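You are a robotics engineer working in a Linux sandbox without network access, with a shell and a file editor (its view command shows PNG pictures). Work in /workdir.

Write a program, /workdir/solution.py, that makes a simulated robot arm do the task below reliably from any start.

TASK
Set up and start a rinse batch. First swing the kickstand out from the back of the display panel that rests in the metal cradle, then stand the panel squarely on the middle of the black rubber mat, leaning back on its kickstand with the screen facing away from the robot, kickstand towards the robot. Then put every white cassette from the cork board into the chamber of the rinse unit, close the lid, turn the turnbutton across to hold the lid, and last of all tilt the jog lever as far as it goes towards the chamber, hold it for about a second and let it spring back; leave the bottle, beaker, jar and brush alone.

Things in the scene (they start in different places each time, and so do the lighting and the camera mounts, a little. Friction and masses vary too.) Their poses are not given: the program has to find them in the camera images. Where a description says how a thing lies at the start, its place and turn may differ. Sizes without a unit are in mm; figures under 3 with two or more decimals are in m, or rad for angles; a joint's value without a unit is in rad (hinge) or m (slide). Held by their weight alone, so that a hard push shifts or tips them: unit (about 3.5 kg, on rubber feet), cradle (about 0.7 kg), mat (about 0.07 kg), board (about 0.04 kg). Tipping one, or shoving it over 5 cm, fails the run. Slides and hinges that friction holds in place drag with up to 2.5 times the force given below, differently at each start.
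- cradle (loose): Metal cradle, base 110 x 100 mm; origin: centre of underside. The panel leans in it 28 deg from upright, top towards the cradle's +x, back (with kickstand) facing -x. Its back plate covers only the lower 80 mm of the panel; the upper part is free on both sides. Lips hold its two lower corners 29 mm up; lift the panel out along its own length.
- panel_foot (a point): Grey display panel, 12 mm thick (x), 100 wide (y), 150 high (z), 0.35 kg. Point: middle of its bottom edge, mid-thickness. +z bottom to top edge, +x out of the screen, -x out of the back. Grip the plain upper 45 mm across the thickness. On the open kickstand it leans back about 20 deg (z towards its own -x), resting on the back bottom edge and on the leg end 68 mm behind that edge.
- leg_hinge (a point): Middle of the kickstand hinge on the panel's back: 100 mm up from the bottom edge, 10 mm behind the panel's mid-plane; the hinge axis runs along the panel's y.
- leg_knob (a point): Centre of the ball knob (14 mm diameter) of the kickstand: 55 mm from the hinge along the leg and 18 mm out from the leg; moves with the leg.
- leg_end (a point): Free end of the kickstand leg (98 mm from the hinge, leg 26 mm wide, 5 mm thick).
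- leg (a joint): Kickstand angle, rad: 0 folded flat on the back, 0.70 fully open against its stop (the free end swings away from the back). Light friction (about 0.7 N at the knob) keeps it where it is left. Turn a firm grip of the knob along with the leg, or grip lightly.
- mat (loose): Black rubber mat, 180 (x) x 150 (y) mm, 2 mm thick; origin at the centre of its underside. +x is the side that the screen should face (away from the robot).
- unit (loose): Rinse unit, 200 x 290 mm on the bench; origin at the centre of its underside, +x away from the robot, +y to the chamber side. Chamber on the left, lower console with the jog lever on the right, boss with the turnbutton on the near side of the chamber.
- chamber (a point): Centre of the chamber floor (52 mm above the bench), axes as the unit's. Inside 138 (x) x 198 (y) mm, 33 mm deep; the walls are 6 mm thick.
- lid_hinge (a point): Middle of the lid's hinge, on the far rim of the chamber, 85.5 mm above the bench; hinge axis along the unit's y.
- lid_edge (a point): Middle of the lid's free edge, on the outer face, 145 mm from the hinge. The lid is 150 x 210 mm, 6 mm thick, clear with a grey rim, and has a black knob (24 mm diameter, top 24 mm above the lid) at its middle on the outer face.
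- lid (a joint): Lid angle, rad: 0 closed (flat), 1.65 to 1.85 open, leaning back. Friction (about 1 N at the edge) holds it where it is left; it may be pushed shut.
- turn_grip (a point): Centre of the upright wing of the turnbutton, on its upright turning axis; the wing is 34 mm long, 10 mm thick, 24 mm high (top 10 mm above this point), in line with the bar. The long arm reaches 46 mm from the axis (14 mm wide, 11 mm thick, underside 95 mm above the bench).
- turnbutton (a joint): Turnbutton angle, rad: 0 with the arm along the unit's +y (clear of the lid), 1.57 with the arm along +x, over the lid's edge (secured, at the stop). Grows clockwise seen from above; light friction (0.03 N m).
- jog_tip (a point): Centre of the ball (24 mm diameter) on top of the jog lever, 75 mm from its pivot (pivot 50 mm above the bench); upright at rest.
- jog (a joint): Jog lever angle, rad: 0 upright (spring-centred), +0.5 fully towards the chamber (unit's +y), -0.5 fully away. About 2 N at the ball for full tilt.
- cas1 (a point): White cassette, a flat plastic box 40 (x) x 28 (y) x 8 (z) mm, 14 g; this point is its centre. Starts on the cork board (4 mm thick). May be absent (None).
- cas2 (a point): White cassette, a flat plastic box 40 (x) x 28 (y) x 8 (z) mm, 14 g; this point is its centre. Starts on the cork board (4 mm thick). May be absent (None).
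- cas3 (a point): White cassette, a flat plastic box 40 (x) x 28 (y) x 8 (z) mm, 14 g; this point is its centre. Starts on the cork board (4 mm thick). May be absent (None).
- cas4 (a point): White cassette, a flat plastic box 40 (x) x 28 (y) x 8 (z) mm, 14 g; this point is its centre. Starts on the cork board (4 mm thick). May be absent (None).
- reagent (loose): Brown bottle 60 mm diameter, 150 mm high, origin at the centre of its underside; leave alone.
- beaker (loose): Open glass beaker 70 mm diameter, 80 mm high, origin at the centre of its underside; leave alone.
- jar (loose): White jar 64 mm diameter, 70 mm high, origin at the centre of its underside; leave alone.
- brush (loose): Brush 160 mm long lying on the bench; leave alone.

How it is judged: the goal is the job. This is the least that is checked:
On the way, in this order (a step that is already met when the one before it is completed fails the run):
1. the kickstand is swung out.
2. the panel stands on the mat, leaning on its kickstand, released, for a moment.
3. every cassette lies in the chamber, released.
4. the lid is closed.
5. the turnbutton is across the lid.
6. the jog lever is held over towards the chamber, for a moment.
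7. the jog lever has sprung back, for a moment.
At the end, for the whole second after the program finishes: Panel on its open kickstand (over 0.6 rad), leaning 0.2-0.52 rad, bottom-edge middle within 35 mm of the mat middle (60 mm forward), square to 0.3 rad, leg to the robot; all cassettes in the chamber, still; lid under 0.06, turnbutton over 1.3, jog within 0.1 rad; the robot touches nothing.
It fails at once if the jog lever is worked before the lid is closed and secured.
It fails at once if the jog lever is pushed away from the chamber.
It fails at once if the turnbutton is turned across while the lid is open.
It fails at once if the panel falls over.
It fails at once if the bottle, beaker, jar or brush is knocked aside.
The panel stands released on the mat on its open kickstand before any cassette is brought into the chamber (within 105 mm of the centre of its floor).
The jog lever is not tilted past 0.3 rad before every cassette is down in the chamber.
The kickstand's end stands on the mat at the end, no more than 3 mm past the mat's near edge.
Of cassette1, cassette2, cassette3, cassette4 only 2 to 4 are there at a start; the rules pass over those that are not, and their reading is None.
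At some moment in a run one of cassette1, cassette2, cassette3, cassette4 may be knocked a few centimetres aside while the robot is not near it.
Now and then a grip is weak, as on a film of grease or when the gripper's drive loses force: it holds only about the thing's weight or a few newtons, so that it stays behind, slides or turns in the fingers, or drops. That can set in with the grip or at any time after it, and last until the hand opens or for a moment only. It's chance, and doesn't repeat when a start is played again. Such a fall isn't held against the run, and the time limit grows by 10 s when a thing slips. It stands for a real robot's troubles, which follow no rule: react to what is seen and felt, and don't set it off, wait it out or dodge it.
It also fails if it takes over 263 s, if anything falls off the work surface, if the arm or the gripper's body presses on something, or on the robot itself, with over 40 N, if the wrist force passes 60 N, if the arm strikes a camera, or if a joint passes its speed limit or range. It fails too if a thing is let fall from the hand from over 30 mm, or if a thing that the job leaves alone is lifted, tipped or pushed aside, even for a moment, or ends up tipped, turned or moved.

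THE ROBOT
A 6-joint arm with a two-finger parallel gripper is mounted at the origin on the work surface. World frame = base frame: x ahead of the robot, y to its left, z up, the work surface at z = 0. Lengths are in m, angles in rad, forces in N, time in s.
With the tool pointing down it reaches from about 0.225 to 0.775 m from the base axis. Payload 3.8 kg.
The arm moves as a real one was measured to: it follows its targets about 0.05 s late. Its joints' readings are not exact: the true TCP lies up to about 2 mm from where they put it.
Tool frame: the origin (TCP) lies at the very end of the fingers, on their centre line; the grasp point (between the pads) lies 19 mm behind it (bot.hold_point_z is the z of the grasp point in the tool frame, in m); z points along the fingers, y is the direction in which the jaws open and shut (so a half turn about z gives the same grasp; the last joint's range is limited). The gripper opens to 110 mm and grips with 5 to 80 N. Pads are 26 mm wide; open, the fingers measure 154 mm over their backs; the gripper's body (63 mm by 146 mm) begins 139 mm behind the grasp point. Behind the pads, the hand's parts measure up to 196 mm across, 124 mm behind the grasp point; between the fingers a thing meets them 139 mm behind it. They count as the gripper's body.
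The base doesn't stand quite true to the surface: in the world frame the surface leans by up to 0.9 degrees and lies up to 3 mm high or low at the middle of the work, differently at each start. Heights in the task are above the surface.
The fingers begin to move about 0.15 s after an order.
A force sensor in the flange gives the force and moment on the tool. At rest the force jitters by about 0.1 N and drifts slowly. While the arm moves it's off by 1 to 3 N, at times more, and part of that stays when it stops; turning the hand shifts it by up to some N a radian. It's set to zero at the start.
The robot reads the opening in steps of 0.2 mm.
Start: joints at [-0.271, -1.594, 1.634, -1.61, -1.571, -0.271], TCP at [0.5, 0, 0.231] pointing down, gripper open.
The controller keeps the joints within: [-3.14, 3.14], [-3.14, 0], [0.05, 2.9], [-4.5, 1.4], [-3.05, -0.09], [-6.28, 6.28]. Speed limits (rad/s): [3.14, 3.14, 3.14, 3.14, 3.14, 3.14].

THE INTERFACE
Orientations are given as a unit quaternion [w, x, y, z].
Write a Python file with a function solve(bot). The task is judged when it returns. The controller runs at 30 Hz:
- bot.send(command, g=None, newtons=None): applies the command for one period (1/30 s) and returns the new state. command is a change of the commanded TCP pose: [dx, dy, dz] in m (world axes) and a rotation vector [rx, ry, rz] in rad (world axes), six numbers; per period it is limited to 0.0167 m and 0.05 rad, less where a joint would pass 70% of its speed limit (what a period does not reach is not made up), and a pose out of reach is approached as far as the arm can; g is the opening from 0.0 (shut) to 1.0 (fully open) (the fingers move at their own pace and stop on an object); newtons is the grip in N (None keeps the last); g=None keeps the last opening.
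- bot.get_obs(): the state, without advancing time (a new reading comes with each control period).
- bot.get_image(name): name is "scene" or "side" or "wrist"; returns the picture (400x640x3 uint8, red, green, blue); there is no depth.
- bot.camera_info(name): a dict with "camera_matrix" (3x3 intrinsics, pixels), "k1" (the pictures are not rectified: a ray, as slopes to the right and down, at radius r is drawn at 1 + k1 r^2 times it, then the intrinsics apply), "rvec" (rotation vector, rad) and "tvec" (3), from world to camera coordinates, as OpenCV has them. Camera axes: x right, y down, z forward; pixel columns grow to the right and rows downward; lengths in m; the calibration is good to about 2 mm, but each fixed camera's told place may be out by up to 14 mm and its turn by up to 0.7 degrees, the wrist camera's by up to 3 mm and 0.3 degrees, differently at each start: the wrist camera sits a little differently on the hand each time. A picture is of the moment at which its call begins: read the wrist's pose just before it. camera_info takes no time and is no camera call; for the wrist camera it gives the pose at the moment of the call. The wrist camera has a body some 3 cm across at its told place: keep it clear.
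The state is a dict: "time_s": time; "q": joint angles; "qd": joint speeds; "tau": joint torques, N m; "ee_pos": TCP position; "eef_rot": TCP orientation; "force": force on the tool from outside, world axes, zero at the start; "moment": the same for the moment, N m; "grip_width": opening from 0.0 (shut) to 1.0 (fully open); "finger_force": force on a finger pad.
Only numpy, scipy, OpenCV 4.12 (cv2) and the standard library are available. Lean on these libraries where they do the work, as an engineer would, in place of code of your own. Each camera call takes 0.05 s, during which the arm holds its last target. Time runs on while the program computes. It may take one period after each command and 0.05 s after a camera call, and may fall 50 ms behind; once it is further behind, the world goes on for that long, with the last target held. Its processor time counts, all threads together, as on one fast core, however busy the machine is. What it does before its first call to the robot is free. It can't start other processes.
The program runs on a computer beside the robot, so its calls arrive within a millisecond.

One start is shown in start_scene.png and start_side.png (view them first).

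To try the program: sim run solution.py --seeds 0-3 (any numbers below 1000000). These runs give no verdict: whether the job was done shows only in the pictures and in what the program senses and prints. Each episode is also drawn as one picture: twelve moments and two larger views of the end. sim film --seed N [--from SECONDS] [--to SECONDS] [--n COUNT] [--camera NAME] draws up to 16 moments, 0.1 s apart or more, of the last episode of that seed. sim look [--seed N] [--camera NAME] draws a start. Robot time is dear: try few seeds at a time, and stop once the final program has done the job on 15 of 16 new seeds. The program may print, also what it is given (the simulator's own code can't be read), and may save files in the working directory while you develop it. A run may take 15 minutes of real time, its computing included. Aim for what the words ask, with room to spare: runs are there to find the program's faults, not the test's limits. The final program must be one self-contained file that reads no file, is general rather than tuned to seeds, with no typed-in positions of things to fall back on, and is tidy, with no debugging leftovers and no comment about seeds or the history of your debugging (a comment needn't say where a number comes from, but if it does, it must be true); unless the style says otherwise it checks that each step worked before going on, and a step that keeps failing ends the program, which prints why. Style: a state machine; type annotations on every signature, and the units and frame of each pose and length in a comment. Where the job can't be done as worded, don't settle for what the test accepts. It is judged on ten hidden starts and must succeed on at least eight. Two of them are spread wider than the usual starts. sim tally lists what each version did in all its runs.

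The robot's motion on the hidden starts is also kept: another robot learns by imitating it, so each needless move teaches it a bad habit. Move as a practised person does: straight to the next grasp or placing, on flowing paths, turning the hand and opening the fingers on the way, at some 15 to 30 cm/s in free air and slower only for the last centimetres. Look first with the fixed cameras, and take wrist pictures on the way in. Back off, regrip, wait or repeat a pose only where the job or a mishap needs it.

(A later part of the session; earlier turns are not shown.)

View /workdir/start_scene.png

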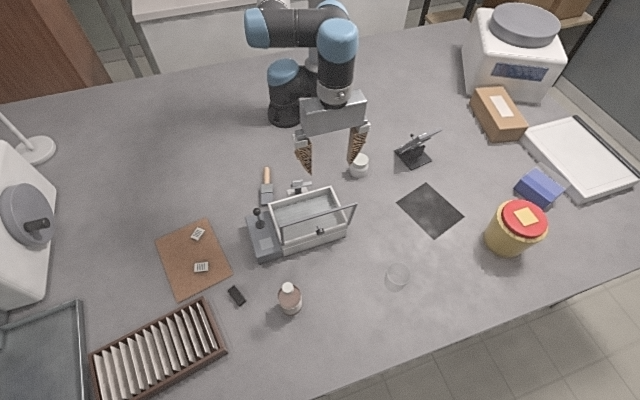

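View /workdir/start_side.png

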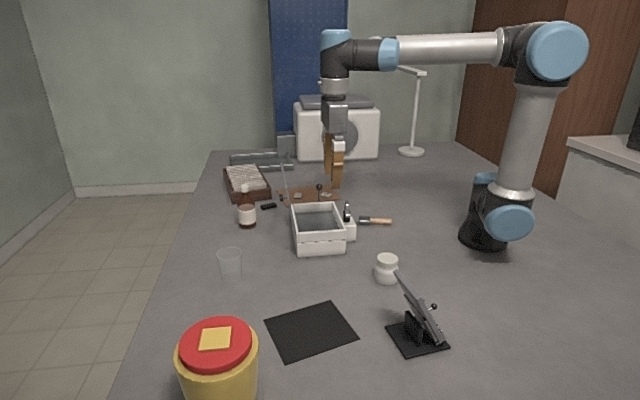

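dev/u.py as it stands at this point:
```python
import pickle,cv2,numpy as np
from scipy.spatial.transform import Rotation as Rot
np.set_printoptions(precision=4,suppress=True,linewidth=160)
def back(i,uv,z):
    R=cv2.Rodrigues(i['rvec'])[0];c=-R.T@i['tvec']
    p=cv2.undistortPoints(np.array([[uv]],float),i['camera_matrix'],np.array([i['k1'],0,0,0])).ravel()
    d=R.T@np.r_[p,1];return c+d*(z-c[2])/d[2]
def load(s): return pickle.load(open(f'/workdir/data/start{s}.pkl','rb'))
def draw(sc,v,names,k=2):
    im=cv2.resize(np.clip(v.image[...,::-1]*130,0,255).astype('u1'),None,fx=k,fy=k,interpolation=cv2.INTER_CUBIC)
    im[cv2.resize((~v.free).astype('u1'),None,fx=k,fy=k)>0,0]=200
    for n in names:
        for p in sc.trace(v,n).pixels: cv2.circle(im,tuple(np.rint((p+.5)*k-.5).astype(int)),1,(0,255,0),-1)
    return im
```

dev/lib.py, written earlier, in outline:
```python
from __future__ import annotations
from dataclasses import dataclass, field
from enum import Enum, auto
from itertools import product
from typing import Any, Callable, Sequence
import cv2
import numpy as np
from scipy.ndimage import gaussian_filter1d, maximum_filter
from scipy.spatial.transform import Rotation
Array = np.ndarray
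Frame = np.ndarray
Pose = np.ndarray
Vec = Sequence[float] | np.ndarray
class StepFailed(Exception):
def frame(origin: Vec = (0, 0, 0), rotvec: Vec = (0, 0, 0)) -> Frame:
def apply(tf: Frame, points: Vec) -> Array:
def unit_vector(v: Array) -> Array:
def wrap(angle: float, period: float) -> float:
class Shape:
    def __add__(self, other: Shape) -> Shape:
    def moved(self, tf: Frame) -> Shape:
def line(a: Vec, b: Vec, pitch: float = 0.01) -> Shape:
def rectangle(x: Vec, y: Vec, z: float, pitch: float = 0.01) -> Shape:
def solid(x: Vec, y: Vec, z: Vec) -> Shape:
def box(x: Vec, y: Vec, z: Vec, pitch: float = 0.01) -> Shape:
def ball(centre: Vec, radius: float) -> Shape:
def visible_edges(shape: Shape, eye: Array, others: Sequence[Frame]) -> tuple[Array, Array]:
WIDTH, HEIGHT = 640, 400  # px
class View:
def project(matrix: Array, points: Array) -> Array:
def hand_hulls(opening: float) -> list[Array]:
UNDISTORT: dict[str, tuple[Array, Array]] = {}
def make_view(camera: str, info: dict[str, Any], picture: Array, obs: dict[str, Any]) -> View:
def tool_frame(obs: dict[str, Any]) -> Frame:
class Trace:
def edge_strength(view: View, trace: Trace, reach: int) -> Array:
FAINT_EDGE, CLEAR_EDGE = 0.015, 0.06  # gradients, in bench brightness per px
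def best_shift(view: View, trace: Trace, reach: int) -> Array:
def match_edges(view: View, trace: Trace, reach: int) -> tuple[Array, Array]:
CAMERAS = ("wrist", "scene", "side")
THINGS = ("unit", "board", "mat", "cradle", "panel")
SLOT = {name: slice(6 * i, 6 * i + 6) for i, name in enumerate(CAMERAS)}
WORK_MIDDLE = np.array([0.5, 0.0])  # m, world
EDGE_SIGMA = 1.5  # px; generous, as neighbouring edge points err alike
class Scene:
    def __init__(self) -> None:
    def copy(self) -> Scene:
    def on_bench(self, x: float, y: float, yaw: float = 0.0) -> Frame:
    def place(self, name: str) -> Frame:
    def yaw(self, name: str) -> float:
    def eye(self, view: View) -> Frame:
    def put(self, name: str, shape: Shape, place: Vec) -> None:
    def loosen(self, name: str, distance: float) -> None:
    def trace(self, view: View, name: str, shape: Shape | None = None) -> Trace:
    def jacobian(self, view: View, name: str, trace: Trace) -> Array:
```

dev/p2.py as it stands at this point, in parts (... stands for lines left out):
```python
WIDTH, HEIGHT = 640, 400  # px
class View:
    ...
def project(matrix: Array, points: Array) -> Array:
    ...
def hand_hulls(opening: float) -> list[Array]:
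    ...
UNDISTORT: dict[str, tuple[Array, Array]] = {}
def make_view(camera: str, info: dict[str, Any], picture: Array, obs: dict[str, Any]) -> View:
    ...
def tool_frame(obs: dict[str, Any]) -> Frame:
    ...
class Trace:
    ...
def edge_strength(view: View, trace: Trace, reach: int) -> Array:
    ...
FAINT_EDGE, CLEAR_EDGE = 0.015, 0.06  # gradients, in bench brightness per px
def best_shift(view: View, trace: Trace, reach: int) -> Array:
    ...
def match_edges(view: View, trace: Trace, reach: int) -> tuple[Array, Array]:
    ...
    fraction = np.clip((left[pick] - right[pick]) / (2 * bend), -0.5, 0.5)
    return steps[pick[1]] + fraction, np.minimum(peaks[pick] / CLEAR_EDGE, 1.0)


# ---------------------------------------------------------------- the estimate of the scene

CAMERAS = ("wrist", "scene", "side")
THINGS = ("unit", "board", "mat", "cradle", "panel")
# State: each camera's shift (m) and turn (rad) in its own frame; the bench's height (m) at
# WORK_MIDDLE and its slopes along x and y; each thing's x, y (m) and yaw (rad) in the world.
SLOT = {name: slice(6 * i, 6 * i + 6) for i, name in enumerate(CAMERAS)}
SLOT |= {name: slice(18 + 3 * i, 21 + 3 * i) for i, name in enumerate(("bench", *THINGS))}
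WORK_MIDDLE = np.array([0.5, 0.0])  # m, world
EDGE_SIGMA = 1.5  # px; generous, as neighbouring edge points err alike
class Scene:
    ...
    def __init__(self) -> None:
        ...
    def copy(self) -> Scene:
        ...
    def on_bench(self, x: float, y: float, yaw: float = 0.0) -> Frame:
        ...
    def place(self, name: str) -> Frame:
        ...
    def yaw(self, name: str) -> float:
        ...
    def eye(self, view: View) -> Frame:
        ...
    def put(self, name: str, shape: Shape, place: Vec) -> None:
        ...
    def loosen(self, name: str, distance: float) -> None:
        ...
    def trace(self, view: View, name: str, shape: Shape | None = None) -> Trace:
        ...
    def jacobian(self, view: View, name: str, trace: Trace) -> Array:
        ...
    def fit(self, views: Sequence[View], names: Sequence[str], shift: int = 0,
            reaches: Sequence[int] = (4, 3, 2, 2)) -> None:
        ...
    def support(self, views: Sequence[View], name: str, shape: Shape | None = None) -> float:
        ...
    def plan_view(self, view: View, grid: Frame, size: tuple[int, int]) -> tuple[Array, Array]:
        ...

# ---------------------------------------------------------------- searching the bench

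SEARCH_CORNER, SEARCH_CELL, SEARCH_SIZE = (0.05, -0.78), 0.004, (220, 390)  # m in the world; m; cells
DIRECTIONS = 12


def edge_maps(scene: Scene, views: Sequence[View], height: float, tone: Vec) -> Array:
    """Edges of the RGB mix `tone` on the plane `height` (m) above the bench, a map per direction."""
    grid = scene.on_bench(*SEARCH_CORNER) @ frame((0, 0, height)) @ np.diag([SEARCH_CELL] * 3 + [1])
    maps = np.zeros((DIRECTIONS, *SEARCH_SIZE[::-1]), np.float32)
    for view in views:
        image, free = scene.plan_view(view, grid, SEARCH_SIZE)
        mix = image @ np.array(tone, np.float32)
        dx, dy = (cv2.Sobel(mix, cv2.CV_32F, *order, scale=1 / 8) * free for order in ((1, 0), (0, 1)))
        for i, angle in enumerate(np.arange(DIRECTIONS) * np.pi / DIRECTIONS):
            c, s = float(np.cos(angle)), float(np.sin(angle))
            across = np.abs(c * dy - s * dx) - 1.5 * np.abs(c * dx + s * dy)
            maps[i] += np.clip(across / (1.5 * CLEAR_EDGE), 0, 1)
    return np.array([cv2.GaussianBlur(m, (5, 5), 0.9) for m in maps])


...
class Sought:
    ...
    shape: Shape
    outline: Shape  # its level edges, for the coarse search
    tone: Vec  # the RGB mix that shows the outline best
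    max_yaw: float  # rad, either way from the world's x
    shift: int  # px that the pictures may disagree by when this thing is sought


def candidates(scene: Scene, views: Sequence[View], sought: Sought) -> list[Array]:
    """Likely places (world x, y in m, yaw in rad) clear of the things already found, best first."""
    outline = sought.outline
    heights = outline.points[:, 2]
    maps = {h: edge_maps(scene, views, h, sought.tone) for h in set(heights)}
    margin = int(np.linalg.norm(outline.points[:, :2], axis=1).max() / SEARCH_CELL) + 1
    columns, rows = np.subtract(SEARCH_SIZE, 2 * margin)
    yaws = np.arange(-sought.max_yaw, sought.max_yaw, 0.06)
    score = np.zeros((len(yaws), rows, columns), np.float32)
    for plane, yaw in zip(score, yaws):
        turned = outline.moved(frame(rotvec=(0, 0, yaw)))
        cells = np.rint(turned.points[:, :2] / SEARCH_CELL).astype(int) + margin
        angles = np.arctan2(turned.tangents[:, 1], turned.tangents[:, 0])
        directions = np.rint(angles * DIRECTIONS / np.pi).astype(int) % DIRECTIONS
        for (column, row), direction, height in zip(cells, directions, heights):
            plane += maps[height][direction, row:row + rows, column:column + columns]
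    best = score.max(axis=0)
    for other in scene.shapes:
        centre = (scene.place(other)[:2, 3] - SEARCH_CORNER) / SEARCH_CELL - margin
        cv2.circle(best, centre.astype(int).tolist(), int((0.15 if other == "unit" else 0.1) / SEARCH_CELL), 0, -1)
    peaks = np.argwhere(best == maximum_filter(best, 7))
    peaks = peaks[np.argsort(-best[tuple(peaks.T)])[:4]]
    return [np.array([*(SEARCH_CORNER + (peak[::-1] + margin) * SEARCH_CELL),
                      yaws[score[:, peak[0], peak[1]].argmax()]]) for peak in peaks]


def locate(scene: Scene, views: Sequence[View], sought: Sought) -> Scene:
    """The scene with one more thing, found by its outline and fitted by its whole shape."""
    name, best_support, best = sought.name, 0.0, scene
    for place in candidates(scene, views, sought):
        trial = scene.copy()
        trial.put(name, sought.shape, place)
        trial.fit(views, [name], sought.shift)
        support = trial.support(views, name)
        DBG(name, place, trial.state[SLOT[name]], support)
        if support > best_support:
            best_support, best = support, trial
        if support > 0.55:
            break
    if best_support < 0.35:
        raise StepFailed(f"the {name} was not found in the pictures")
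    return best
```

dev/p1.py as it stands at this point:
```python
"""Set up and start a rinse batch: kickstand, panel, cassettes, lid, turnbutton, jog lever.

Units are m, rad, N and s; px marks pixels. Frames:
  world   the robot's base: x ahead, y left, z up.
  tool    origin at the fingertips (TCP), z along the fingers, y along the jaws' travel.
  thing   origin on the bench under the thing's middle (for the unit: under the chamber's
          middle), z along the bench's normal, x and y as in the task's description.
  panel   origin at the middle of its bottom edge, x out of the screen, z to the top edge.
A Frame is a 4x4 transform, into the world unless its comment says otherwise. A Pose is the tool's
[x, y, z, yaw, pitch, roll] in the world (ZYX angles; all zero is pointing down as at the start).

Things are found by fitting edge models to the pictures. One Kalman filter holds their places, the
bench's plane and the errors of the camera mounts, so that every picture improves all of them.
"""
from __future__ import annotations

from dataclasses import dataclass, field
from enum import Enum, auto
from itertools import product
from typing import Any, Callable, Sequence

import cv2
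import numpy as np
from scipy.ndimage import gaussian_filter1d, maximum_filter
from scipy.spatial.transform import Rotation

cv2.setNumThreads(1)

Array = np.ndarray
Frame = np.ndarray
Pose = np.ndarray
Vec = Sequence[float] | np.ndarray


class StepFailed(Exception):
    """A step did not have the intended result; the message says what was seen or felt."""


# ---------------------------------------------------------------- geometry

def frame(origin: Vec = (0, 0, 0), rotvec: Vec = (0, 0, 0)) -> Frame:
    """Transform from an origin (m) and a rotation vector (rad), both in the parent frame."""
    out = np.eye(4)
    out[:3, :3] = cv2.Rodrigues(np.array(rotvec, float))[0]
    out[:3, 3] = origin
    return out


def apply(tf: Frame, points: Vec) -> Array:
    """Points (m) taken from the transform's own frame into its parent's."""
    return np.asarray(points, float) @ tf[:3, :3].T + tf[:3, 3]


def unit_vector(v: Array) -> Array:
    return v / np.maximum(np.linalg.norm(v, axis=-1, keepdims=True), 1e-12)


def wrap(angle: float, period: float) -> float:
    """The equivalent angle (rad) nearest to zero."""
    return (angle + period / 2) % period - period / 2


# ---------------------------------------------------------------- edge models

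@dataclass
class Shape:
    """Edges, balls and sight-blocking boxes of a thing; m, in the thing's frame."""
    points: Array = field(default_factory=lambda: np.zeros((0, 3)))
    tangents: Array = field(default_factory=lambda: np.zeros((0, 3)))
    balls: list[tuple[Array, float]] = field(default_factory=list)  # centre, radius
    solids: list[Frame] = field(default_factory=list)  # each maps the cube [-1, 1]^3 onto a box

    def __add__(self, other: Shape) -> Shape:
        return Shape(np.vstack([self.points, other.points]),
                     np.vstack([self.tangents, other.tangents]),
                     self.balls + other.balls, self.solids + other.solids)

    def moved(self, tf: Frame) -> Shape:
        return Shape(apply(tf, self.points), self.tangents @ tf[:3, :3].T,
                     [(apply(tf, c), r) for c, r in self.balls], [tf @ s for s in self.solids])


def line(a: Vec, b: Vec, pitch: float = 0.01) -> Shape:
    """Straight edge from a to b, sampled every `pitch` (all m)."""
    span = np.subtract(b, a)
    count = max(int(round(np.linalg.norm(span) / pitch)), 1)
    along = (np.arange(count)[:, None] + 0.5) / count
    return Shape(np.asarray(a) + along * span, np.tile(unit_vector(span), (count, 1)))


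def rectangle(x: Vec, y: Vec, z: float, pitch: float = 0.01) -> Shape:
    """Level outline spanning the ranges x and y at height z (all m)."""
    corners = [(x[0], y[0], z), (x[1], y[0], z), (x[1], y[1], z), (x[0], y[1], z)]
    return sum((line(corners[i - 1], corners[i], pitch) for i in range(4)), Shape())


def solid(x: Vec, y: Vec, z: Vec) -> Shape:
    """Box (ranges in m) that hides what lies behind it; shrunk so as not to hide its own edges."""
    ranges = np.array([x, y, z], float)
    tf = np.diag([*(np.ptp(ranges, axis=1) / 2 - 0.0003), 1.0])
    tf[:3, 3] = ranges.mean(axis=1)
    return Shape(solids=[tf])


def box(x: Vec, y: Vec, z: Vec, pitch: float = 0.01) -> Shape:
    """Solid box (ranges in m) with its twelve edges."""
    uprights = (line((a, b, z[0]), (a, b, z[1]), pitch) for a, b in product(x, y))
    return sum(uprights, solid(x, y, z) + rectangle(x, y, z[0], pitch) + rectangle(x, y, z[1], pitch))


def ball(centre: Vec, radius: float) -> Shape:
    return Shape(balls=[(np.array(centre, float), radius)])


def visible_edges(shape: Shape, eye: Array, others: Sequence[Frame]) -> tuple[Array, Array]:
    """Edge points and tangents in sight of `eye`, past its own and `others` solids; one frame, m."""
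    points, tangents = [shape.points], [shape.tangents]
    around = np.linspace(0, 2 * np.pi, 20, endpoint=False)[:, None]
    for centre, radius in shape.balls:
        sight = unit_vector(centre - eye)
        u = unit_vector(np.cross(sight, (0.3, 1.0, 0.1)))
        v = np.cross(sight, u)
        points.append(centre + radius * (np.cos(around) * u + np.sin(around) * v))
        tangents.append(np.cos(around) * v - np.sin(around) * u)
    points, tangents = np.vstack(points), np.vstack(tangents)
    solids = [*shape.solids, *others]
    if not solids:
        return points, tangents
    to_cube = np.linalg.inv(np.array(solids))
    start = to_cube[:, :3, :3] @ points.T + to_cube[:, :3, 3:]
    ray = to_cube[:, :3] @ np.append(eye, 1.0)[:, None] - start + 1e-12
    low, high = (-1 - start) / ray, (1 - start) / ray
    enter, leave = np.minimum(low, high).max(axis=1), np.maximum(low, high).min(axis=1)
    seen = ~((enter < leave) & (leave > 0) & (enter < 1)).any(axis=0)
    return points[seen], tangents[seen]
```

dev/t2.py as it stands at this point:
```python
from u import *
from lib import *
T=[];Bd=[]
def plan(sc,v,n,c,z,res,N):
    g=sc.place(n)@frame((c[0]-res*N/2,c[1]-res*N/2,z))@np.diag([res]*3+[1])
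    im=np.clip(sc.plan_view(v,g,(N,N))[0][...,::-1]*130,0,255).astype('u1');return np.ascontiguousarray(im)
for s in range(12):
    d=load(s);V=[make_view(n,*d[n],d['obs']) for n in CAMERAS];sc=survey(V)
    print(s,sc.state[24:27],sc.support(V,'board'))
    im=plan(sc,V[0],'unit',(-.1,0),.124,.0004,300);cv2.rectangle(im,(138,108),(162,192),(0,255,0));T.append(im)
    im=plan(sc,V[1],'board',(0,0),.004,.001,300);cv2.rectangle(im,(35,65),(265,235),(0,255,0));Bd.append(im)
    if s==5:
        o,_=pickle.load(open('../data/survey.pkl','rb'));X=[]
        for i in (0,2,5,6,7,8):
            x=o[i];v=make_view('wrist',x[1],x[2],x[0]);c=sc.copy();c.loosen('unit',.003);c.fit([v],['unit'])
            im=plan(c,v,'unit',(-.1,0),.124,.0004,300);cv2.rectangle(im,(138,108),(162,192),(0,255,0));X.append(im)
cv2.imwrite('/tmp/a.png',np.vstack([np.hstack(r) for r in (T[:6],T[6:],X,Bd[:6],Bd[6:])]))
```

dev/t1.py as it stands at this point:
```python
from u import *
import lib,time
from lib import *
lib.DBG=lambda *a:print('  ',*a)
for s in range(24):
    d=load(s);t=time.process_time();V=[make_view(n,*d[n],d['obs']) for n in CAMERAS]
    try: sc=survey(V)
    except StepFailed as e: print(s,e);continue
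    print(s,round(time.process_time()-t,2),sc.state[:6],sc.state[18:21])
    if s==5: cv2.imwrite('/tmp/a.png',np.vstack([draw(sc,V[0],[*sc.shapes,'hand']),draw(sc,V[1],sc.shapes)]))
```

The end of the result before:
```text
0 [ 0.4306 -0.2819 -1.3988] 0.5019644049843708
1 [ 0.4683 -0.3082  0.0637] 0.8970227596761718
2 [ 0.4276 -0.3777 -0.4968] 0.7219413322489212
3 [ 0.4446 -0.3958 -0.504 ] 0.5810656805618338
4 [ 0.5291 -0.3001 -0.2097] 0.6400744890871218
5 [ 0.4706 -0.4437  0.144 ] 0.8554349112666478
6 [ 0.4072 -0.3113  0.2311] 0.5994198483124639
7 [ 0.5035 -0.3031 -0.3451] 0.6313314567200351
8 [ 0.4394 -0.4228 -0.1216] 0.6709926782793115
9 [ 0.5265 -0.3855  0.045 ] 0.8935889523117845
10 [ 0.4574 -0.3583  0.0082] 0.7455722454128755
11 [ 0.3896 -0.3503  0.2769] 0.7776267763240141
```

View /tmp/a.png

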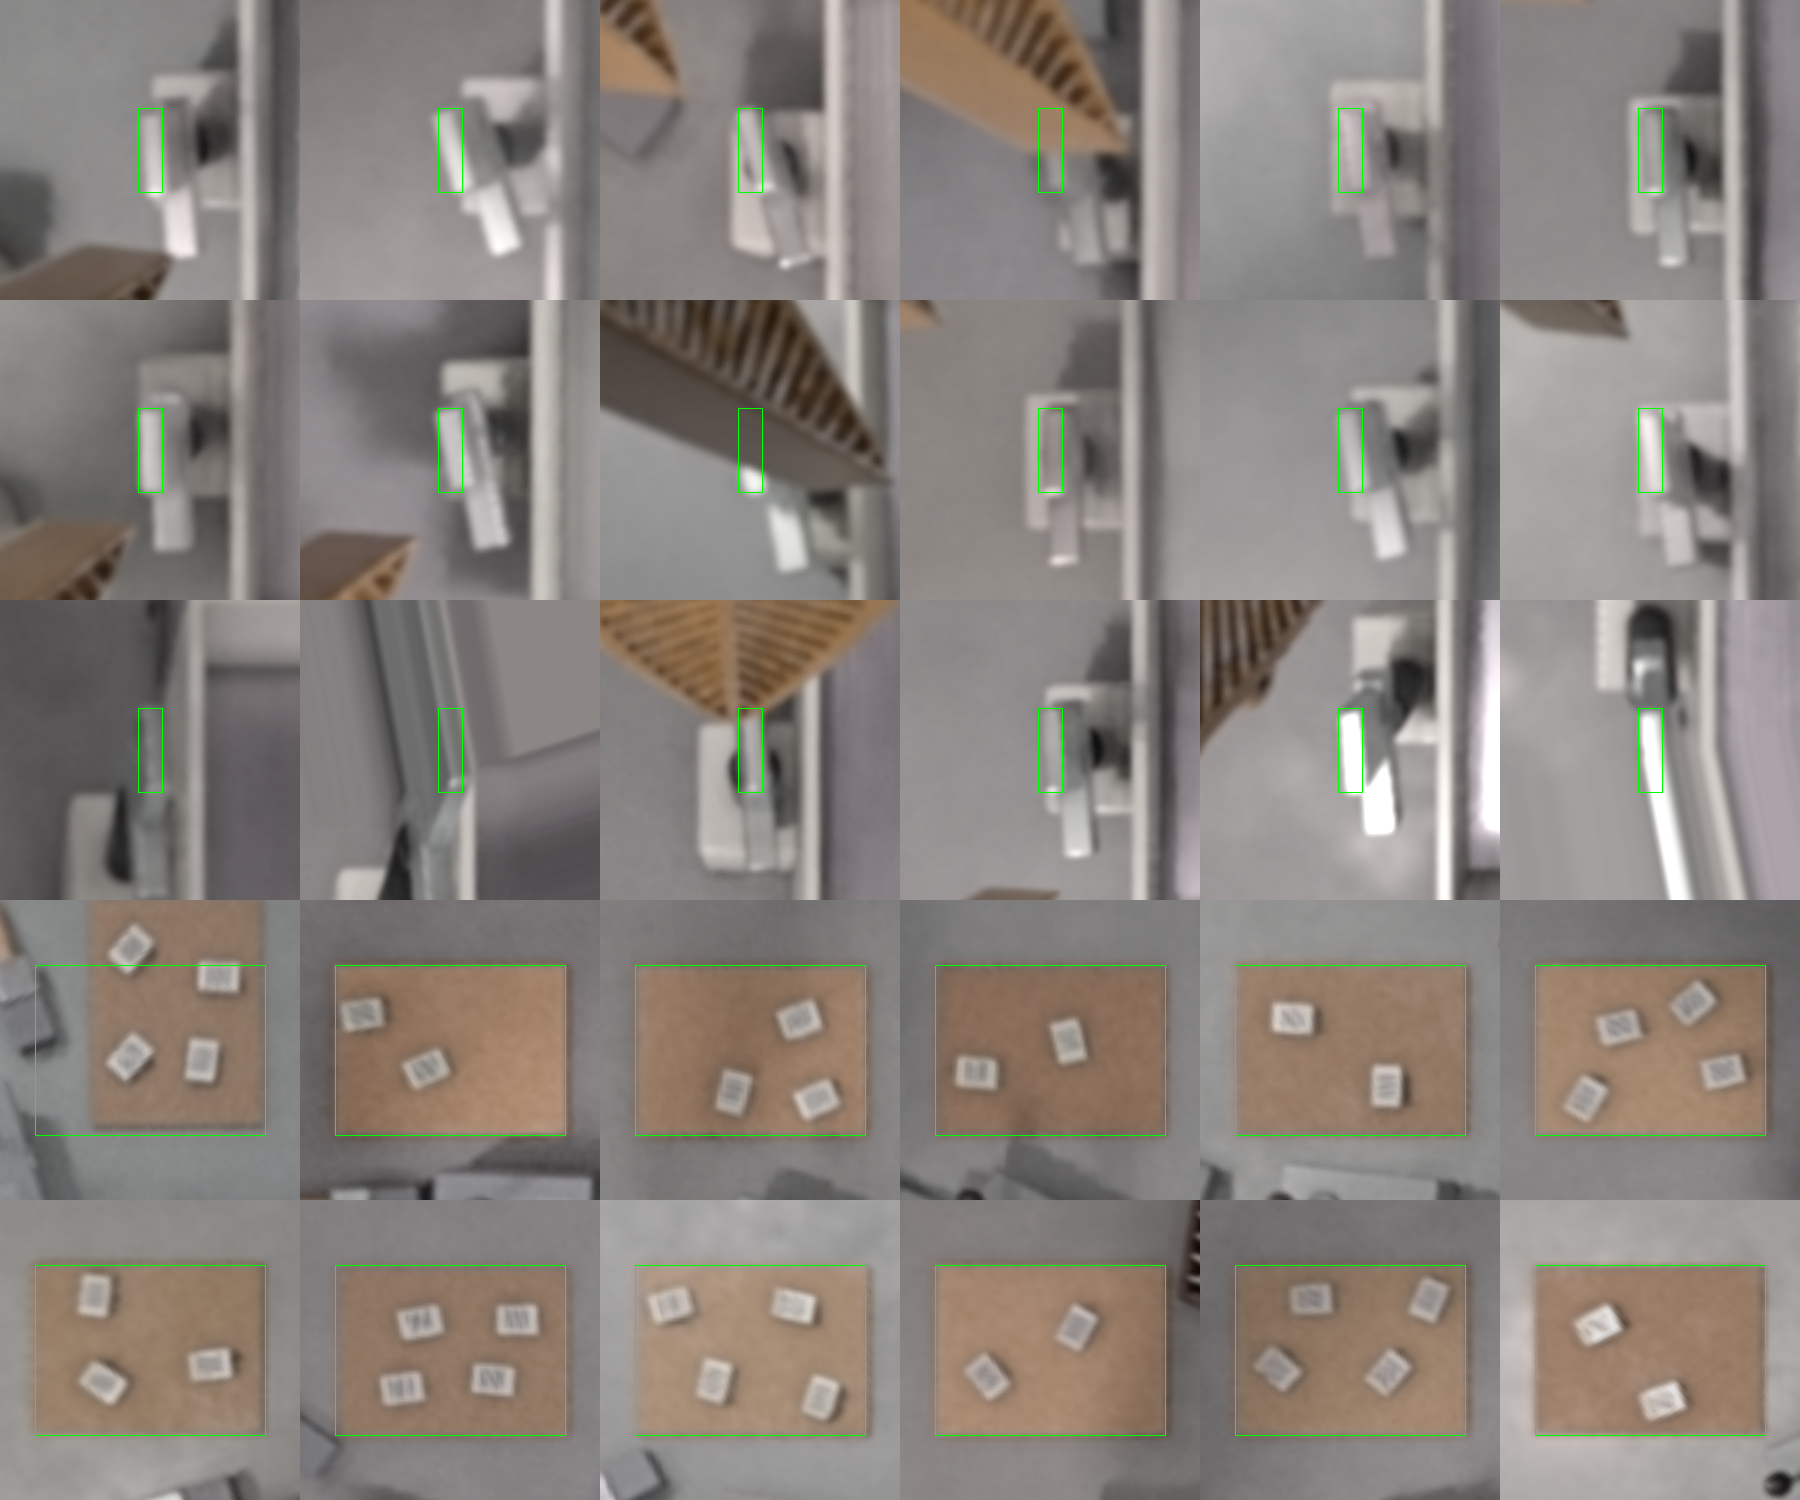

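```bash
cd /workdir/dev; python3 - <<'E'
s=open('p2.py').read()
s=s.replace('THINGS = ("unit", "board", "mat", "cradle", "panel")','THINGS = ("unit", "board", "mat", "cradle", "panel", "cassette")')
s=s.replace('''height: float, tone: Vec) -> Array:
    """Edges of the RGB mix `tone` on the plane `height` (m) above the bench, a map per direction."""
    grid = scene.on_bench(*SEARCH_CORNER) @ frame((0, 0, height)) @ np.diag([SEARCH_CELL] * 3 + [1])
''','''height: float) -> Array:
    """Edge evidence on the plane `height` (m) above the bench, one map for each edge direction."""
    grid = search_grid(scene, height)
''').replace("mix = image @ np.array(tone, np.float32)","grey = cv2.cvtColor(image, cv2.COLOR_RGB2GRAY)").replace("Sobel(mix","Sobel(grey")
s=s.replace('''def edge_maps''','''def search_grid(scene: Scene, height: float) -> Frame:
    """Takes the search maps' (column, row, 0) to the world, `height` (m) above the bench."""
    return scene.on_bench(*SEARCH_CORNER) @ frame((0, 0, height)) @ np.diag([SEARCH_CELL] * 3 + [1])


def edge_maps''')
a=s.index("@dataclass\nclass Sought");b=s.index("def candidates")
s=s[:a]+s[b:]
s=s.replace("def candidates(scene: Scene, views: Sequence[View], sought: Sought)","def outline_candidates(scene: Scene, views: Sequence[View], outline: Shape, max_yaw: float)").replace("    outline = sought.outline\n","").replace(", sought.tone","").replace("sought.max_yaw","max_yaw")
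s=s.replace('"""Likely places (world x, y in m, yaw in rad) clear of the things already found, best first."""','"""Places (world x, y in m, yaw in rad) that suit a level outline, clear of known things."""')
s=s[:s.index("def locate")]+'''def board_candidates(scene: Scene, view: View) -> list[Array]:
    """Places (world x, y in m, yaw in rad) of cork-coloured patches, nearest the board's size first."""
    image, free = scene.plan_view(view, search_grid(scene, BOARD_TOP), SEARCH_SIZE)
    red, green, blue = cv2.split(cv2.blur(image, (3, 3)))
    cork = ((red - blue > 0.2 * red) & (red > 1.08 * green) & (red > 0.6)).astype(np.uint8) & free
    cork = cv2.morphologyEx(cork, cv2.MORPH_OPEN, np.ones((3, 3), np.uint8))
    patches = []
    for contour in cv2.findContours(cork, cv2.RETR_EXTERNAL, cv2.CHAIN_APPROX_SIMPLE)[0]:
        centre, sides, degrees = cv2.minAreaRect(contour)
        misfit = np.abs(np.sort(sides)[::-1] * SEARCH_CELL - 2 * BOARD_HALF).sum()
        yaw = wrap(np.radians(degrees + (90 if sides[0] < sides[1] else 0)), np.pi)
        patches.append((misfit, np.array([*(SEARCH_CORNER + np.multiply(centre, SEARCH_CELL)), yaw])))
    return [place for _, place in sorted(patches, key=lambda patch: patch[0])[:2]]


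def locate(scene: Scene, views: Sequence[View], name: str, shape: Shape, places: Sequence[Array],
           shift: int) -> Scene:
    """The scene with one more thing, fitted from the best of `places` (views may be `shift` px out)."""
    best_support, best = 0.0, scene
    for place in places:
        trial = scene.copy()
        trial.put(name, shape, place)
        trial.fit(views, [name], shift)
        support = trial.support(views, name)
        if support > best_support + 0.05:
            best_support, best = support, trial
        if support > 0.55:
            break
    if best_support < 0.3:
        raise StepFailed(f"the {name} was not found in the pictures")
    return best


def survey(views: Sequence[View]) -> Scene:
    """Find the unit, board, mat and cradle; `views` are in the order of CAMERAS."""
    scene = Scene()
    scene.fit(views[:1], ["hand"], shift=5)
    scene = locate(scene, views, "unit", unit_shape(), outline_candidates(scene, views, RIM, 0.8), 10)
    scene = locate(scene, views, "board", BOARD, board_candidates(scene, views[1]), 4)
    scene = locate(scene, views, "mat", MAT, outline_candidates(scene, views, MAT, 1.2), 4)
    loaded_cradle = CRADLE_BASE + CRADLE_SOLIDS + panel_shape(0.0).moved(SEAT)
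    return locate(scene, views, "cradle", loaded_cradle,
                  outline_candidates(scene, views, cradle_outline(), 1.3), 3)


def joint_angle(scene: Scene, views: Sequence[View], name: str, part: Callable[[float], Shape],
                angles: Array) -> float:
    """The one of `angles` (rad) at which a thing's moving part best matches the pictures."""
    return float(angles[np.argmax([scene.support(views, name, part(angle)) for angle in angles])])


@dataclass
class Cassette:
    place: Array  # world x, y (m) and yaw (rad)
    floor: float  # height (m) above the bench of what it lies on
    score: float  # correlation with the template


def cassette_templates(cell: float, blur: float) -> list[tuple[float, Array]]:
    """Top views of a cassette at `cell` m per px, blurred by `blur` (m), with their yaws (rad)."""
    half = int(0.027 / cell)
    y, x = np.mgrid[-4 * half - 2:4 * half + 2, -4 * half - 2:4 * half + 2] * cell / 4 + cell / 8
    templates = []
    for yaw in np.arange(0, np.pi, np.pi / 18):
        u, v = x * np.cos(yaw) + y * np.sin(yaw), y * np.cos(yaw) - x * np.sin(yaw)
        body = (np.abs(u) < CASSETTE_HALF[0]) & (np.abs(v) < CASSETTE_HALF[1])
        slots = (np.abs(u) < 0.014) & (np.abs(v) < 0.009) & (np.abs(wrap(u, 0.006)) < 0.001)
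        fine = cv2.GaussianBlur((body - 1.2 * slots).astype(np.float32), (0, 0), 4 * blur / cell)
        templates.append((yaw, cv2.resize(fine, (2 * half + 1,) * 2, interpolation=cv2.INTER_AREA)))
    return templates


TEMPLATE_CELL = {"wrist": 0.0015, "scene": 0.0025}  # m per px
TEMPLATES = {"wrist": cassette_templates(0.0015, 0.001), "scene": cassette_templates(0.0025, 0.002)}


def find_cassettes(scene: Scene, view: View, area: Frame, half: Vec, floor: float,
                   least: float = 0.6) -> list[Cassette]:
    """Cassettes lying `floor` (m) above the bench within `half` (m) of the area's origin, best first."""
    cell, templates = TEMPLATE_CELL[view.camera], TEMPLATES[view.camera]
    pad = len(templates[0][1]) // 2
    reach = (np.asarray(half) / cell).astype(int) + pad
    grid = area @ frame((*(-reach * cell), floor + CASSETTE_HEIGHT)) @ np.diag([cell] * 3 + [1])
    image, free = scene.plan_view(view, grid, tuple(2 * reach + 1))
    blue = np.ascontiguousarray(image[..., 2])
    scores = np.array([cv2.matchTemplate(blue, t, cv2.TM_CCOEFF_NORMED) for _, t in templates])
    core = (pad, pad)
    contrast = np.sqrt(np.abs(cv2.blur(blue ** 2, (2 * pad, 2 * pad)) - cv2.blur(blue, (2 * pad, 2 * pad)) ** 2))
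    usable = (contrast > 0.06) & (cv2.blur(free.astype(np.float32), core) > 0.7)
    best = scores.max(axis=0) * usable[pad:-pad, pad:-pad]
    area_yaw = np.arctan2(area[1, 0], area[0, 0])
    found = []
    while best.max() > least:
        row, column = np.unravel_index(best.argmax(), best.shape)
        x, y, _ = apply(grid, (column + pad, row + pad, 0))
        yaw = area_yaw + templates[scores[:, row, column].argmax()][0]
        found.append(Cassette(np.array([x, y, yaw]), floor, float(best[row, column])))
        cv2.circle(best, (int(column), int(row)), int(0.026 / cell), 0, -1)
    return found

'''
open('p2.py','w').write(s)
E
cat > p1b.py <<'E'

# ---------------------------------------------------------------- the things (m, rad; own frames)

MAX_OPENING = 0.110
PAD_HALF_WIDTH = 0.013
PAD_MIDDLE = 0.019  # behind the fingertips

CHAMBER_HALF = np.array([0.069, 0.099])
CHAMBER_FLOOR, RIM_TOP, LID_TOP, CONSOLE_TOP = 0.052, 0.085, 0.0915, 0.049
TUB_X, TUB_Y = (-0.075, 0.075), (-0.105, 0.105)
CONSOLE_X, CONSOLE_Y = (-0.074, 0.074), (-0.183, -0.105)
LID_HINGE = np.array([0.072, 0.0, 0.0855])
WING_TOP = np.array([-0.0995, 0.0, 0.124])  # on the turnbutton's axis
JOG_PIVOT, JOG_LENGTH, JOG_RADIUS, JOG_STOP = np.array([-0.03, -0.145, 0.05]), 0.075, 0.012, 0.5
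RIM = rectangle(TUB_X, TUB_Y, RIM_TOP) + rectangle((-0.069, 0.069), (-0.099, 0.099), RIM_TOP)

BOARD_HALF, BOARD_TOP = np.array([0.115, 0.085]), 0.004
BOARD = rectangle((-0.115, 0.115), (-0.085, 0.085), BOARD_TOP)
MAT_TOP = 0.002
MAT = rectangle((-0.09, 0.09), (-0.075, 0.075), MAT_TOP)
CASSETTE_HALF, CASSETTE_HEIGHT = np.array([0.02, 0.014]), 0.008

PANEL_HEIGHT, PANEL_THICKNESS = 0.15, 0.012
LEG_HINGE, LEG_OPEN = np.array([-0.01, 0.0, 0.1]), 0.70  # panel frame
KNOB = np.array([-0.018, 0.0, -0.055])  # from the hinge, with the leg folded
SEAT = frame((-0.030, 0.0, 0.0265), (0, 0.49, 0))  # the panel's frame in the cradle's
STANDING_LEAN = 0.345
CRADLE_BASE = rectangle((-0.055, 0.055), (-0.05, 0.05), 0.003)
CRADLE_SOLIDS = (solid((-0.055, 0.055), (-0.05, 0.05), (0, 0.003))
                 + solid((0.006, 0.012), (-0.045, 0.045), (0, 0.08)).moved(SEAT))


def finger_edges(opening: float) -> Shape:
    """The fingers' edges that the wrist camera sees against the bench; m, tool frame."""
    edges = Shape()
    for side in (-1, 1):
        y = side * opening / 2
        edges += line((0.012, y, -0.005), (0.0124, y, -0.1), 0.006)
        edges += line((-0.01, y, -0.001), (0.01, y, -0.001), 0.003)
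        edges += line((-0.0126, y + side * 0.0026, -0.005), (-0.0129, y + side * 0.0198, -0.045), 0.003)
    return edges


def jog_ball(angle: float) -> Array:
    """Centre of the jog lever's ball (m, unit frame) at a tilt (rad) towards the chamber."""
    return JOG_PIVOT + JOG_LENGTH * np.array([0, np.sin(angle), np.cos(angle)])


def unit_shape() -> Shape:
    """The unit without its lid and turnbutton."""
    z = (0.005, RIM_TOP)
    shape = RIM + rectangle(TUB_X, TUB_Y, z[0]) + rectangle((-0.069, 0.069), (-0.099, 0.099), CHAMBER_FLOOR)
    shape += solid(TUB_X, TUB_Y, (z[0], CHAMBER_FLOOR))
    for side in (-1, 1):
        shape += solid((side * 0.069, side * 0.075), TUB_Y, z) + solid(TUB_X, (side * 0.099, side * 0.105), z)
    for x, y in product(TUB_X, TUB_Y):
        shape += line((x, y, z[0]), (x, y, z[1]))
    shape += box(CONSOLE_X, CONSOLE_Y, (z[0], CONSOLE_TOP)) + ball(jog_ball(0.0), JOG_RADIUS)
    return shape + box((-0.124, -0.075), (-0.033, 0.033), (z[0], 0.058))


# What stands up from the unit: the lid at any open angle, the jog lever and the turnbutton.
UNIT_FITTINGS = (solid((0.07, 0.125), TUB_Y, (RIM_TOP, 0.233))
                 + solid((-0.042, -0.018), (-0.157, -0.133), (CONSOLE_TOP, 0.137))
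                 + solid((-0.11, -0.08), (-0.02, 0.046), (0.058, 0.124)))


def leg_frame(angle: float) -> Frame:
    """The kickstand's frame in the panel's, at an opening angle (rad)."""
    return frame(LEG_HINGE, (0, angle, 0))


LEG = (ball(KNOB, 0.007) + line((-0.0025, -0.013, -0.098), (-0.0025, 0.013, -0.098), 0.006)
       + line((-0.0025, -0.013, -0.006), (-0.0025, -0.013, -0.098))
       + line((-0.0025, 0.013, -0.006), (-0.0025, 0.013, -0.098)))
SLAB = box((-0.006, 0.006), (-0.05, 0.05), (0, PANEL_HEIGHT), 0.007)


def panel_shape(leg_angle: float) -> Shape:
    return SLAB + LEG.moved(leg_frame(leg_angle))


def standing(lean: float) -> Frame:
    """The panel's frame when it leans back (rad) on its rear edge on the mat, in a thing frame."""
    return frame((-0.006, 0, MAT_TOP), (0, -lean, 0)) @ frame((0.006, 0, 0))


def cradle_outline() -> Shape:
    """Level edges of the loaded cradle: its base, the panel's top and the kickstand's hinge."""
    top = line((0, -0.05, PANEL_HEIGHT), (0, 0.05, PANEL_HEIGHT), 0.007)
    hinge = line(LEG_HINGE - (0, 0.018, 0), LEG_HINGE + (0, 0.018, 0), 0.007)
    return CRADLE_BASE + (top + hinge).moved(SEAT)


def cassette_shape(floor: float) -> Shape:
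    """Top edges of a cassette that lies `floor` (m) above the bench."""
    return rectangle((-0.02, 0.02), (-0.014, 0.014), floor + CASSETTE_HEIGHT, 0.003)

E
cat p1.py p1b.py p2.py > lib.py; cat > t1.py <<'E'
from u import *
import lib,time
from lib import *
for s in range(24):
    d=load(s);t=time.process_time();V=[make_view(n,*d[n],d['obs']) for n in CAMERAS]
    sc=survey(V);t1=time.process_time()
    c=find_cassettes(sc,V[1],sc.place('board'),BOARD_HALF+.03,BOARD_TOP,.4);t2=time.process_time()
    w=find_cassettes(sc,V[0],sc.place('board'),BOARD_HALF+.03,BOARD_TOP,.4)
    print(s,round(t1-t,2),round(t2-t1,3),np.round([sc.support(V,n) for n in sc.shapes],2),sc.state[24:27],np.round([x.score for x in c],2),np.round([x.score for x in w],2))
    if s==5:
        o,_=pickle.load(open('../data/survey.pkl','rb'));x=o[10];v=make_view('wrist',x[1],x[2],x[0])
        w=find_cassettes(sc,v,sc.place('board'),BOARD_HALF+.03,BOARD_TOP,.4);print(w)
        g=sc.on_bench(*w[0].place)@frame((-.03,-.03,.012))@np.diag([.0001]*3+[1])
        im=np.clip(sc.plan_view(v,g,(600,600))[0][...,::-1]*130,0,255).astype('u1');cv2.imwrite('/tmp/a.png',im)
E
OMP_NUM_THREADS=1 python3 t1.py
```

View /tmp/a.png

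```text
0 0.91 0.008 [0.65 0.51 0.92 0.62] [ 0.4009 -0.3105  0.1731] [0.96 0.96 0.95 0.93 0.68 0.66 0.61 0.57 0.56 0.54 0.47 0.46 0.46 0.46 0.45 0.45 0.45 0.44 0.43 0.41 0.41 0.41 0.41 0.4 ] [0.93 0.91 0.89 0.48 0.48 0.47 0.46 0.44 0.43 0.42 0.41 0.41]
1 0.6 0.008 [0.71 0.89 0.93 0.56] [ 0.4683 -0.3081  0.0637] [0.95 0.95 0.66 0.63 0.63 0.57 0.45 0.44 0.44 0.43 0.4 ] [0.92 0.91 0.54 0.48 0.46 0.42]
2 0.5 0.007 [0.74 0.73 0.95 0.65] [ 0.4279 -0.3781 -0.4962] [0.95 0.95 0.94 0.74 0.63 0.59 0.45 0.43 0.43 0.4 ] [0.91 0.91 0.9  0.56 0.49 0.48 0.45 0.43 0.43 0.42 0.4 ]
3 0.63 0.012 [0.72 0.56 0.92 0.63] [ 0.4467 -0.392  -0.5029] [0.95 0.95 0.72 0.71 0.59 0.57 0.53 0.52 0.51 0.48 0.48 0.46 0.44 0.44 0.44 0.42 0.42 0.42 0.42 0.42 0.41 0.41 0.4 ] [0.9  0.9  0.61 0.6  0.58 0.58 0.56 0.45 0.42]
4 0.61 0.01 [0.63 0.62 0.94 0.61] [ 0.5288 -0.3    -0.211 ] [0.96 0.94 0.55 0.54 0.53 0.52 0.49 0.49 0.48 0.48 0.47 0.46 0.45 0.45 0.45 0.44 0.44 0.43 0.43 0.42 0.42 0.42 0.41 0.4 ] [0.91 0.89 0.56 0.5  0.49 0.47 0.41 0.41 0.41 0.41 0.41 0.41 0.41]
5 0.48 0.007 [0.76 0.88 0.94 0.58] [ 0.47   -0.4439  0.145 ] [0.95 0.94 0.94 0.94 0.59 0.5  0.48 0.47] [0.92 0.91 0.88 0.87 0.41]
[Cassette(place=array([ 0.5226, -0.4818,  2.5885]), floor=0.004, score=0.8960558772087097), Cassette(place=array([ 0.4035, -0.4037,  2.2394]), floor=0.004, score=0.8891881704330444), Cassette(place=array([ 0.5425, -0.4107,  3.1121]), floor=0.004, score=0.8759423494338989), Cassette(place=array([ 0.3369, -0.4043,  1.7158]), floor=0.004, score=0.4944564402103424), Cassette(place=array([ 0.5501, -0.5354,  3.1121]), floor=0.004, score=0.4918127954006195), Cassette(place=array([ 0.4602, -0.4803,  1.0177]), floor=0.004, score=0.4759834408760071), Cassette(place=array([ 0.3319, -0.3702,  2.763 ]), floor=0.004, score=0.4543972611427307), Cassette(place=array([ 0.4447, -0.5508,  3.1121]), floor=0.004, score=0.4519493579864502), Cassette(place=array([ 0.3436, -0.4503,  1.7158]), floor=0.004, score=0.44554147124290466), Cassette(place=array([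 0.6103, -0.4705,  1.5413]), floor=0.004, score=0.42720839381217957), Cassette(place=array([ 0.5751, -0.5302,  0.145 ]), floor=0.004, score=0.4199257791042328), Cassette(place=array([ 0.4556, -0.4279,  0.6686]), floor=0.004, score=0.4010055661201477)]
6 0.63 0.007 [0.62 0.69 0.78 0.63] [ 0.4078 -0.3097  0.2279] [0.94 0.94 0.93 0.6  0.57 0.51 0.5  0.49 0.49 0.48 0.48 0.47 0.47 0.46 0.44 0.44 0.43 0.43 0.43 0.43 0.42 0.41 0.41 0.41 0.4 ] [0.9  0.88 0.54 0.52 0.51 0.44 0.43 0.42 0.41 0.41 0.4  0.4 ]
7 0.49 0.008 [0.68 0.63 0.94 0.63] [ 0.503  -0.303  -0.3441] [0.96 0.96 0.95 0.95 0.56 0.56 0.48 0.48 0.46 0.46 0.45 0.45 0.45 0.45 0.44 0.43 0.42 0.42 0.42 0.42 0.4  0.4  0.4 ] [0.92 0.91 0.91 0.89 0.64 0.59 0.54 0.51 0.51 0.45 0.41 0.41 0.41]
8 0.52 0.007 [0.64 0.63 0.88 0.66] [ 0.4395 -0.4231 -0.1182] [0.93 0.93 0.92 0.91 0.54 0.52 0.51 0.5  0.5  0.48 0.47 0.47 0.46 0.45 0.44 0.44 0.44 0.43 0.43 0.42 0.42 0.42 0.42 0.42 0.41] [0.89 0.88 0.88 0.84 0.53 0.51 0.49 0.44 0.41 0.4  0.4 ]
9 0.48 0.007 [0.7  0.89 0.91 0.61] [ 0.5265 -0.3849  0.045 ] [0.94 0.92 0.46 0.45] [0.92 0.9 ]
10 0.47 0.007 [0.72 0.76 0.95 0.58] [ 0.4574 -0.3582  0.0094] [0.96 0.94 0.94 0.93 0.56 0.48 0.47 0.45 0.45 0.43 0.43 0.42 0.4  0.4 ] [0.92 0.91 0.9  0.89 0.55 0.48 0.48 0.47 0.42 0.41 0.41 0.4 ]
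11 0.48 0.008 [0.59 0.78 0.84 0.63] [ 0.3901 -0.35    0.2764] [0.94 0.92 0.58 0.55 0.54 0.54 0.53 0.52 0.52 0.5  0.5  0.5  0.49 0.48 0.48 0.48 0.48 0.47 0.47 0.46 0.46 0.45 0.45 0.45 0.45 0.45 0.42 0.42 0.4 ] [0.91 0.91 0.49 0.48 0.47 0.43 0.4 ]
12 0.47 0.007 [0.67 0.7  0.88 0.64] [ 0.4318 -0.3688  0.1171] [0.95 0.95 0.93 0.52 0.5  0.48 0.47 0.45 0.45 0.44 0.41] [0.89 0.86 0.86 0.49 0.46 0.43 0.4 ]
13 0.48 0.008 [0.67 0.53 0.93 0.64] [ 0.4123 -0.4438 -0.5193] [0.96 0.94 0.63 0.6  0.52 0.41 0.41 0.41 0.4  0.4 ] [0.91 0.83 0.52 0.51 0.42 0.42]
14 0.51 0.007 [0.69 0.68 0.92 0.61] [ 0.4905 -0.3233  0.1593] [0.97 0.97 0.97 0.97 0.55 0.51 0.49 0.49 0.47 0.46 0.45 0.43 0.43 0.42 0.42] [0.93 0.91 0.91 0.9  0.49 0.46 0.45 0.45 0.45 0.44 0.41 0.41 0.4  0.4  0.4 ]
15 0.49 0.007 [0.64 0.62 0.89 0.59] [ 0.4022 -0.3983 -0.3563] [0.97 0.94 0.49 0.47 0.47 0.46 0.44 0.43 0.42 0.41 0.41 0.4 ] [0.91 0.9  0.49 0.48 0.44]
16 0.54 0.007 [0.54 0.55 0.92 0.63] [ 0.4899 -0.4408  0.1419] [0.96 0.95 0.93 0.57 0.55 0.55 0.53 0.49 0.48 0.47 0.47 0.46 0.46 0.45 0.45 0.44 0.43 0.43 0.43 0.42 0.42 0.42 0.41 0.41 0.4 ] [0.91 0.89 0.89 0.43 0.43 0.43 0.42 0.41 0.41 0.41]
17 0.5 0.007 [0.75 0.77 0.9  0.62] [ 0.4398 -0.3656 -0.1559] [0.94 0.93 0.9  0.62 0.58 0.58 0.57 0.53 0.51 0.49 0.48 0.47 0.45 0.44 0.43 0.42 0.41] [0.91 0.9  0.89 0.46 0.42 0.4  0.4 ]
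18 0.59 0.007 [0.6  0.55 0.66 0.49] [ 0.4784 -0.3013  0.068 ] [0.93 0.92 0.92 0.91 0.61 0.59 0.58 0.56 0.56 0.54 0.53 0.5  0.49 0.47 0.47 0.46 0.46 0.46 0.45 0.45 0.43 0.43 0.43 0.42 0.41 0.41 0.4 ] [0.91 0.91 0.9  0.88 0.42 0.41 0.4 ]
19 0.46 0.007 [0.7  0.59 0.91 0.67] [ 0.5725 -0.3153  0.1726] [0.96 0.95 0.94 0.65 0.59 0.57 0.56 0.55 0.53 0.53 0.52 0.5  0.48 0.47 0.46 0.46 0.44 0.43 0.42 0.42 0.4  0.4  0.4 ] [0.91 0.9  0.89 0.51 0.49 0.47 0.47 0.46 0.44 0.43 0.42 0.42 0.41 0.41 0.41 0.41 0.4  0.4 ]
20 0.47 0.007 [0.67 0.59 0.82 0.56] [ 0.5026 -0.301   0.1532] [0.95 0.94 0.59 0.58 0.55 0.55 0.5  0.5  0.49 0.49 0.46 0.46 0.46 0.46 0.46 0.45 0.45 0.45 0.44 0.44 0.43 0.42 0.42 0.42 0.42 0.4  0.4  0.4 ] [0.93 0.9  0.55 0.48 0.45 0.45 0.42 0.42 0.41]
21 0.47 0.007 [0.75 0.67 0.83 0.71] [ 0.4391 -0.4386 -0.4382] [0.94 0.93 0.51 0.49 0.48 0.48 0.46 0.45 0.45 0.45 0.44 0.44 0.44 0.42 0.42 0.41] [0.91 0.91 0.63 0.61 0.44 0.43 0.42 0.41 0.41 0.41 0.41 0.41 0.4 ]
22 0.57 0.007 [0.53 0.79 0.76 0.63] [ 0.5149 -0.2807  0.3748] [0.97 0.96 0.96 0.96 0.61 0.55 0.52 0.5  0.48 0.47 0.45 0.44 0.44 0.43 0.43 0.4 ] [0.93 0.92 0.92 0.91 0.56 0.53 0.49 0.47 0.47 0.46 0.45 0.45 0.44 0.43 0.43 0.43]
23 0.5 0.007 [0.66 0.69 0.88 0.62] [ 0.4368 -0.2303 -0.1978] [0.96 0.96 0.95 0.67 0.54 0.48 0.45 0.42 0.42 0.42 0.41 0.41] [0.92 0.91 0.52 0.47 0.45]
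```

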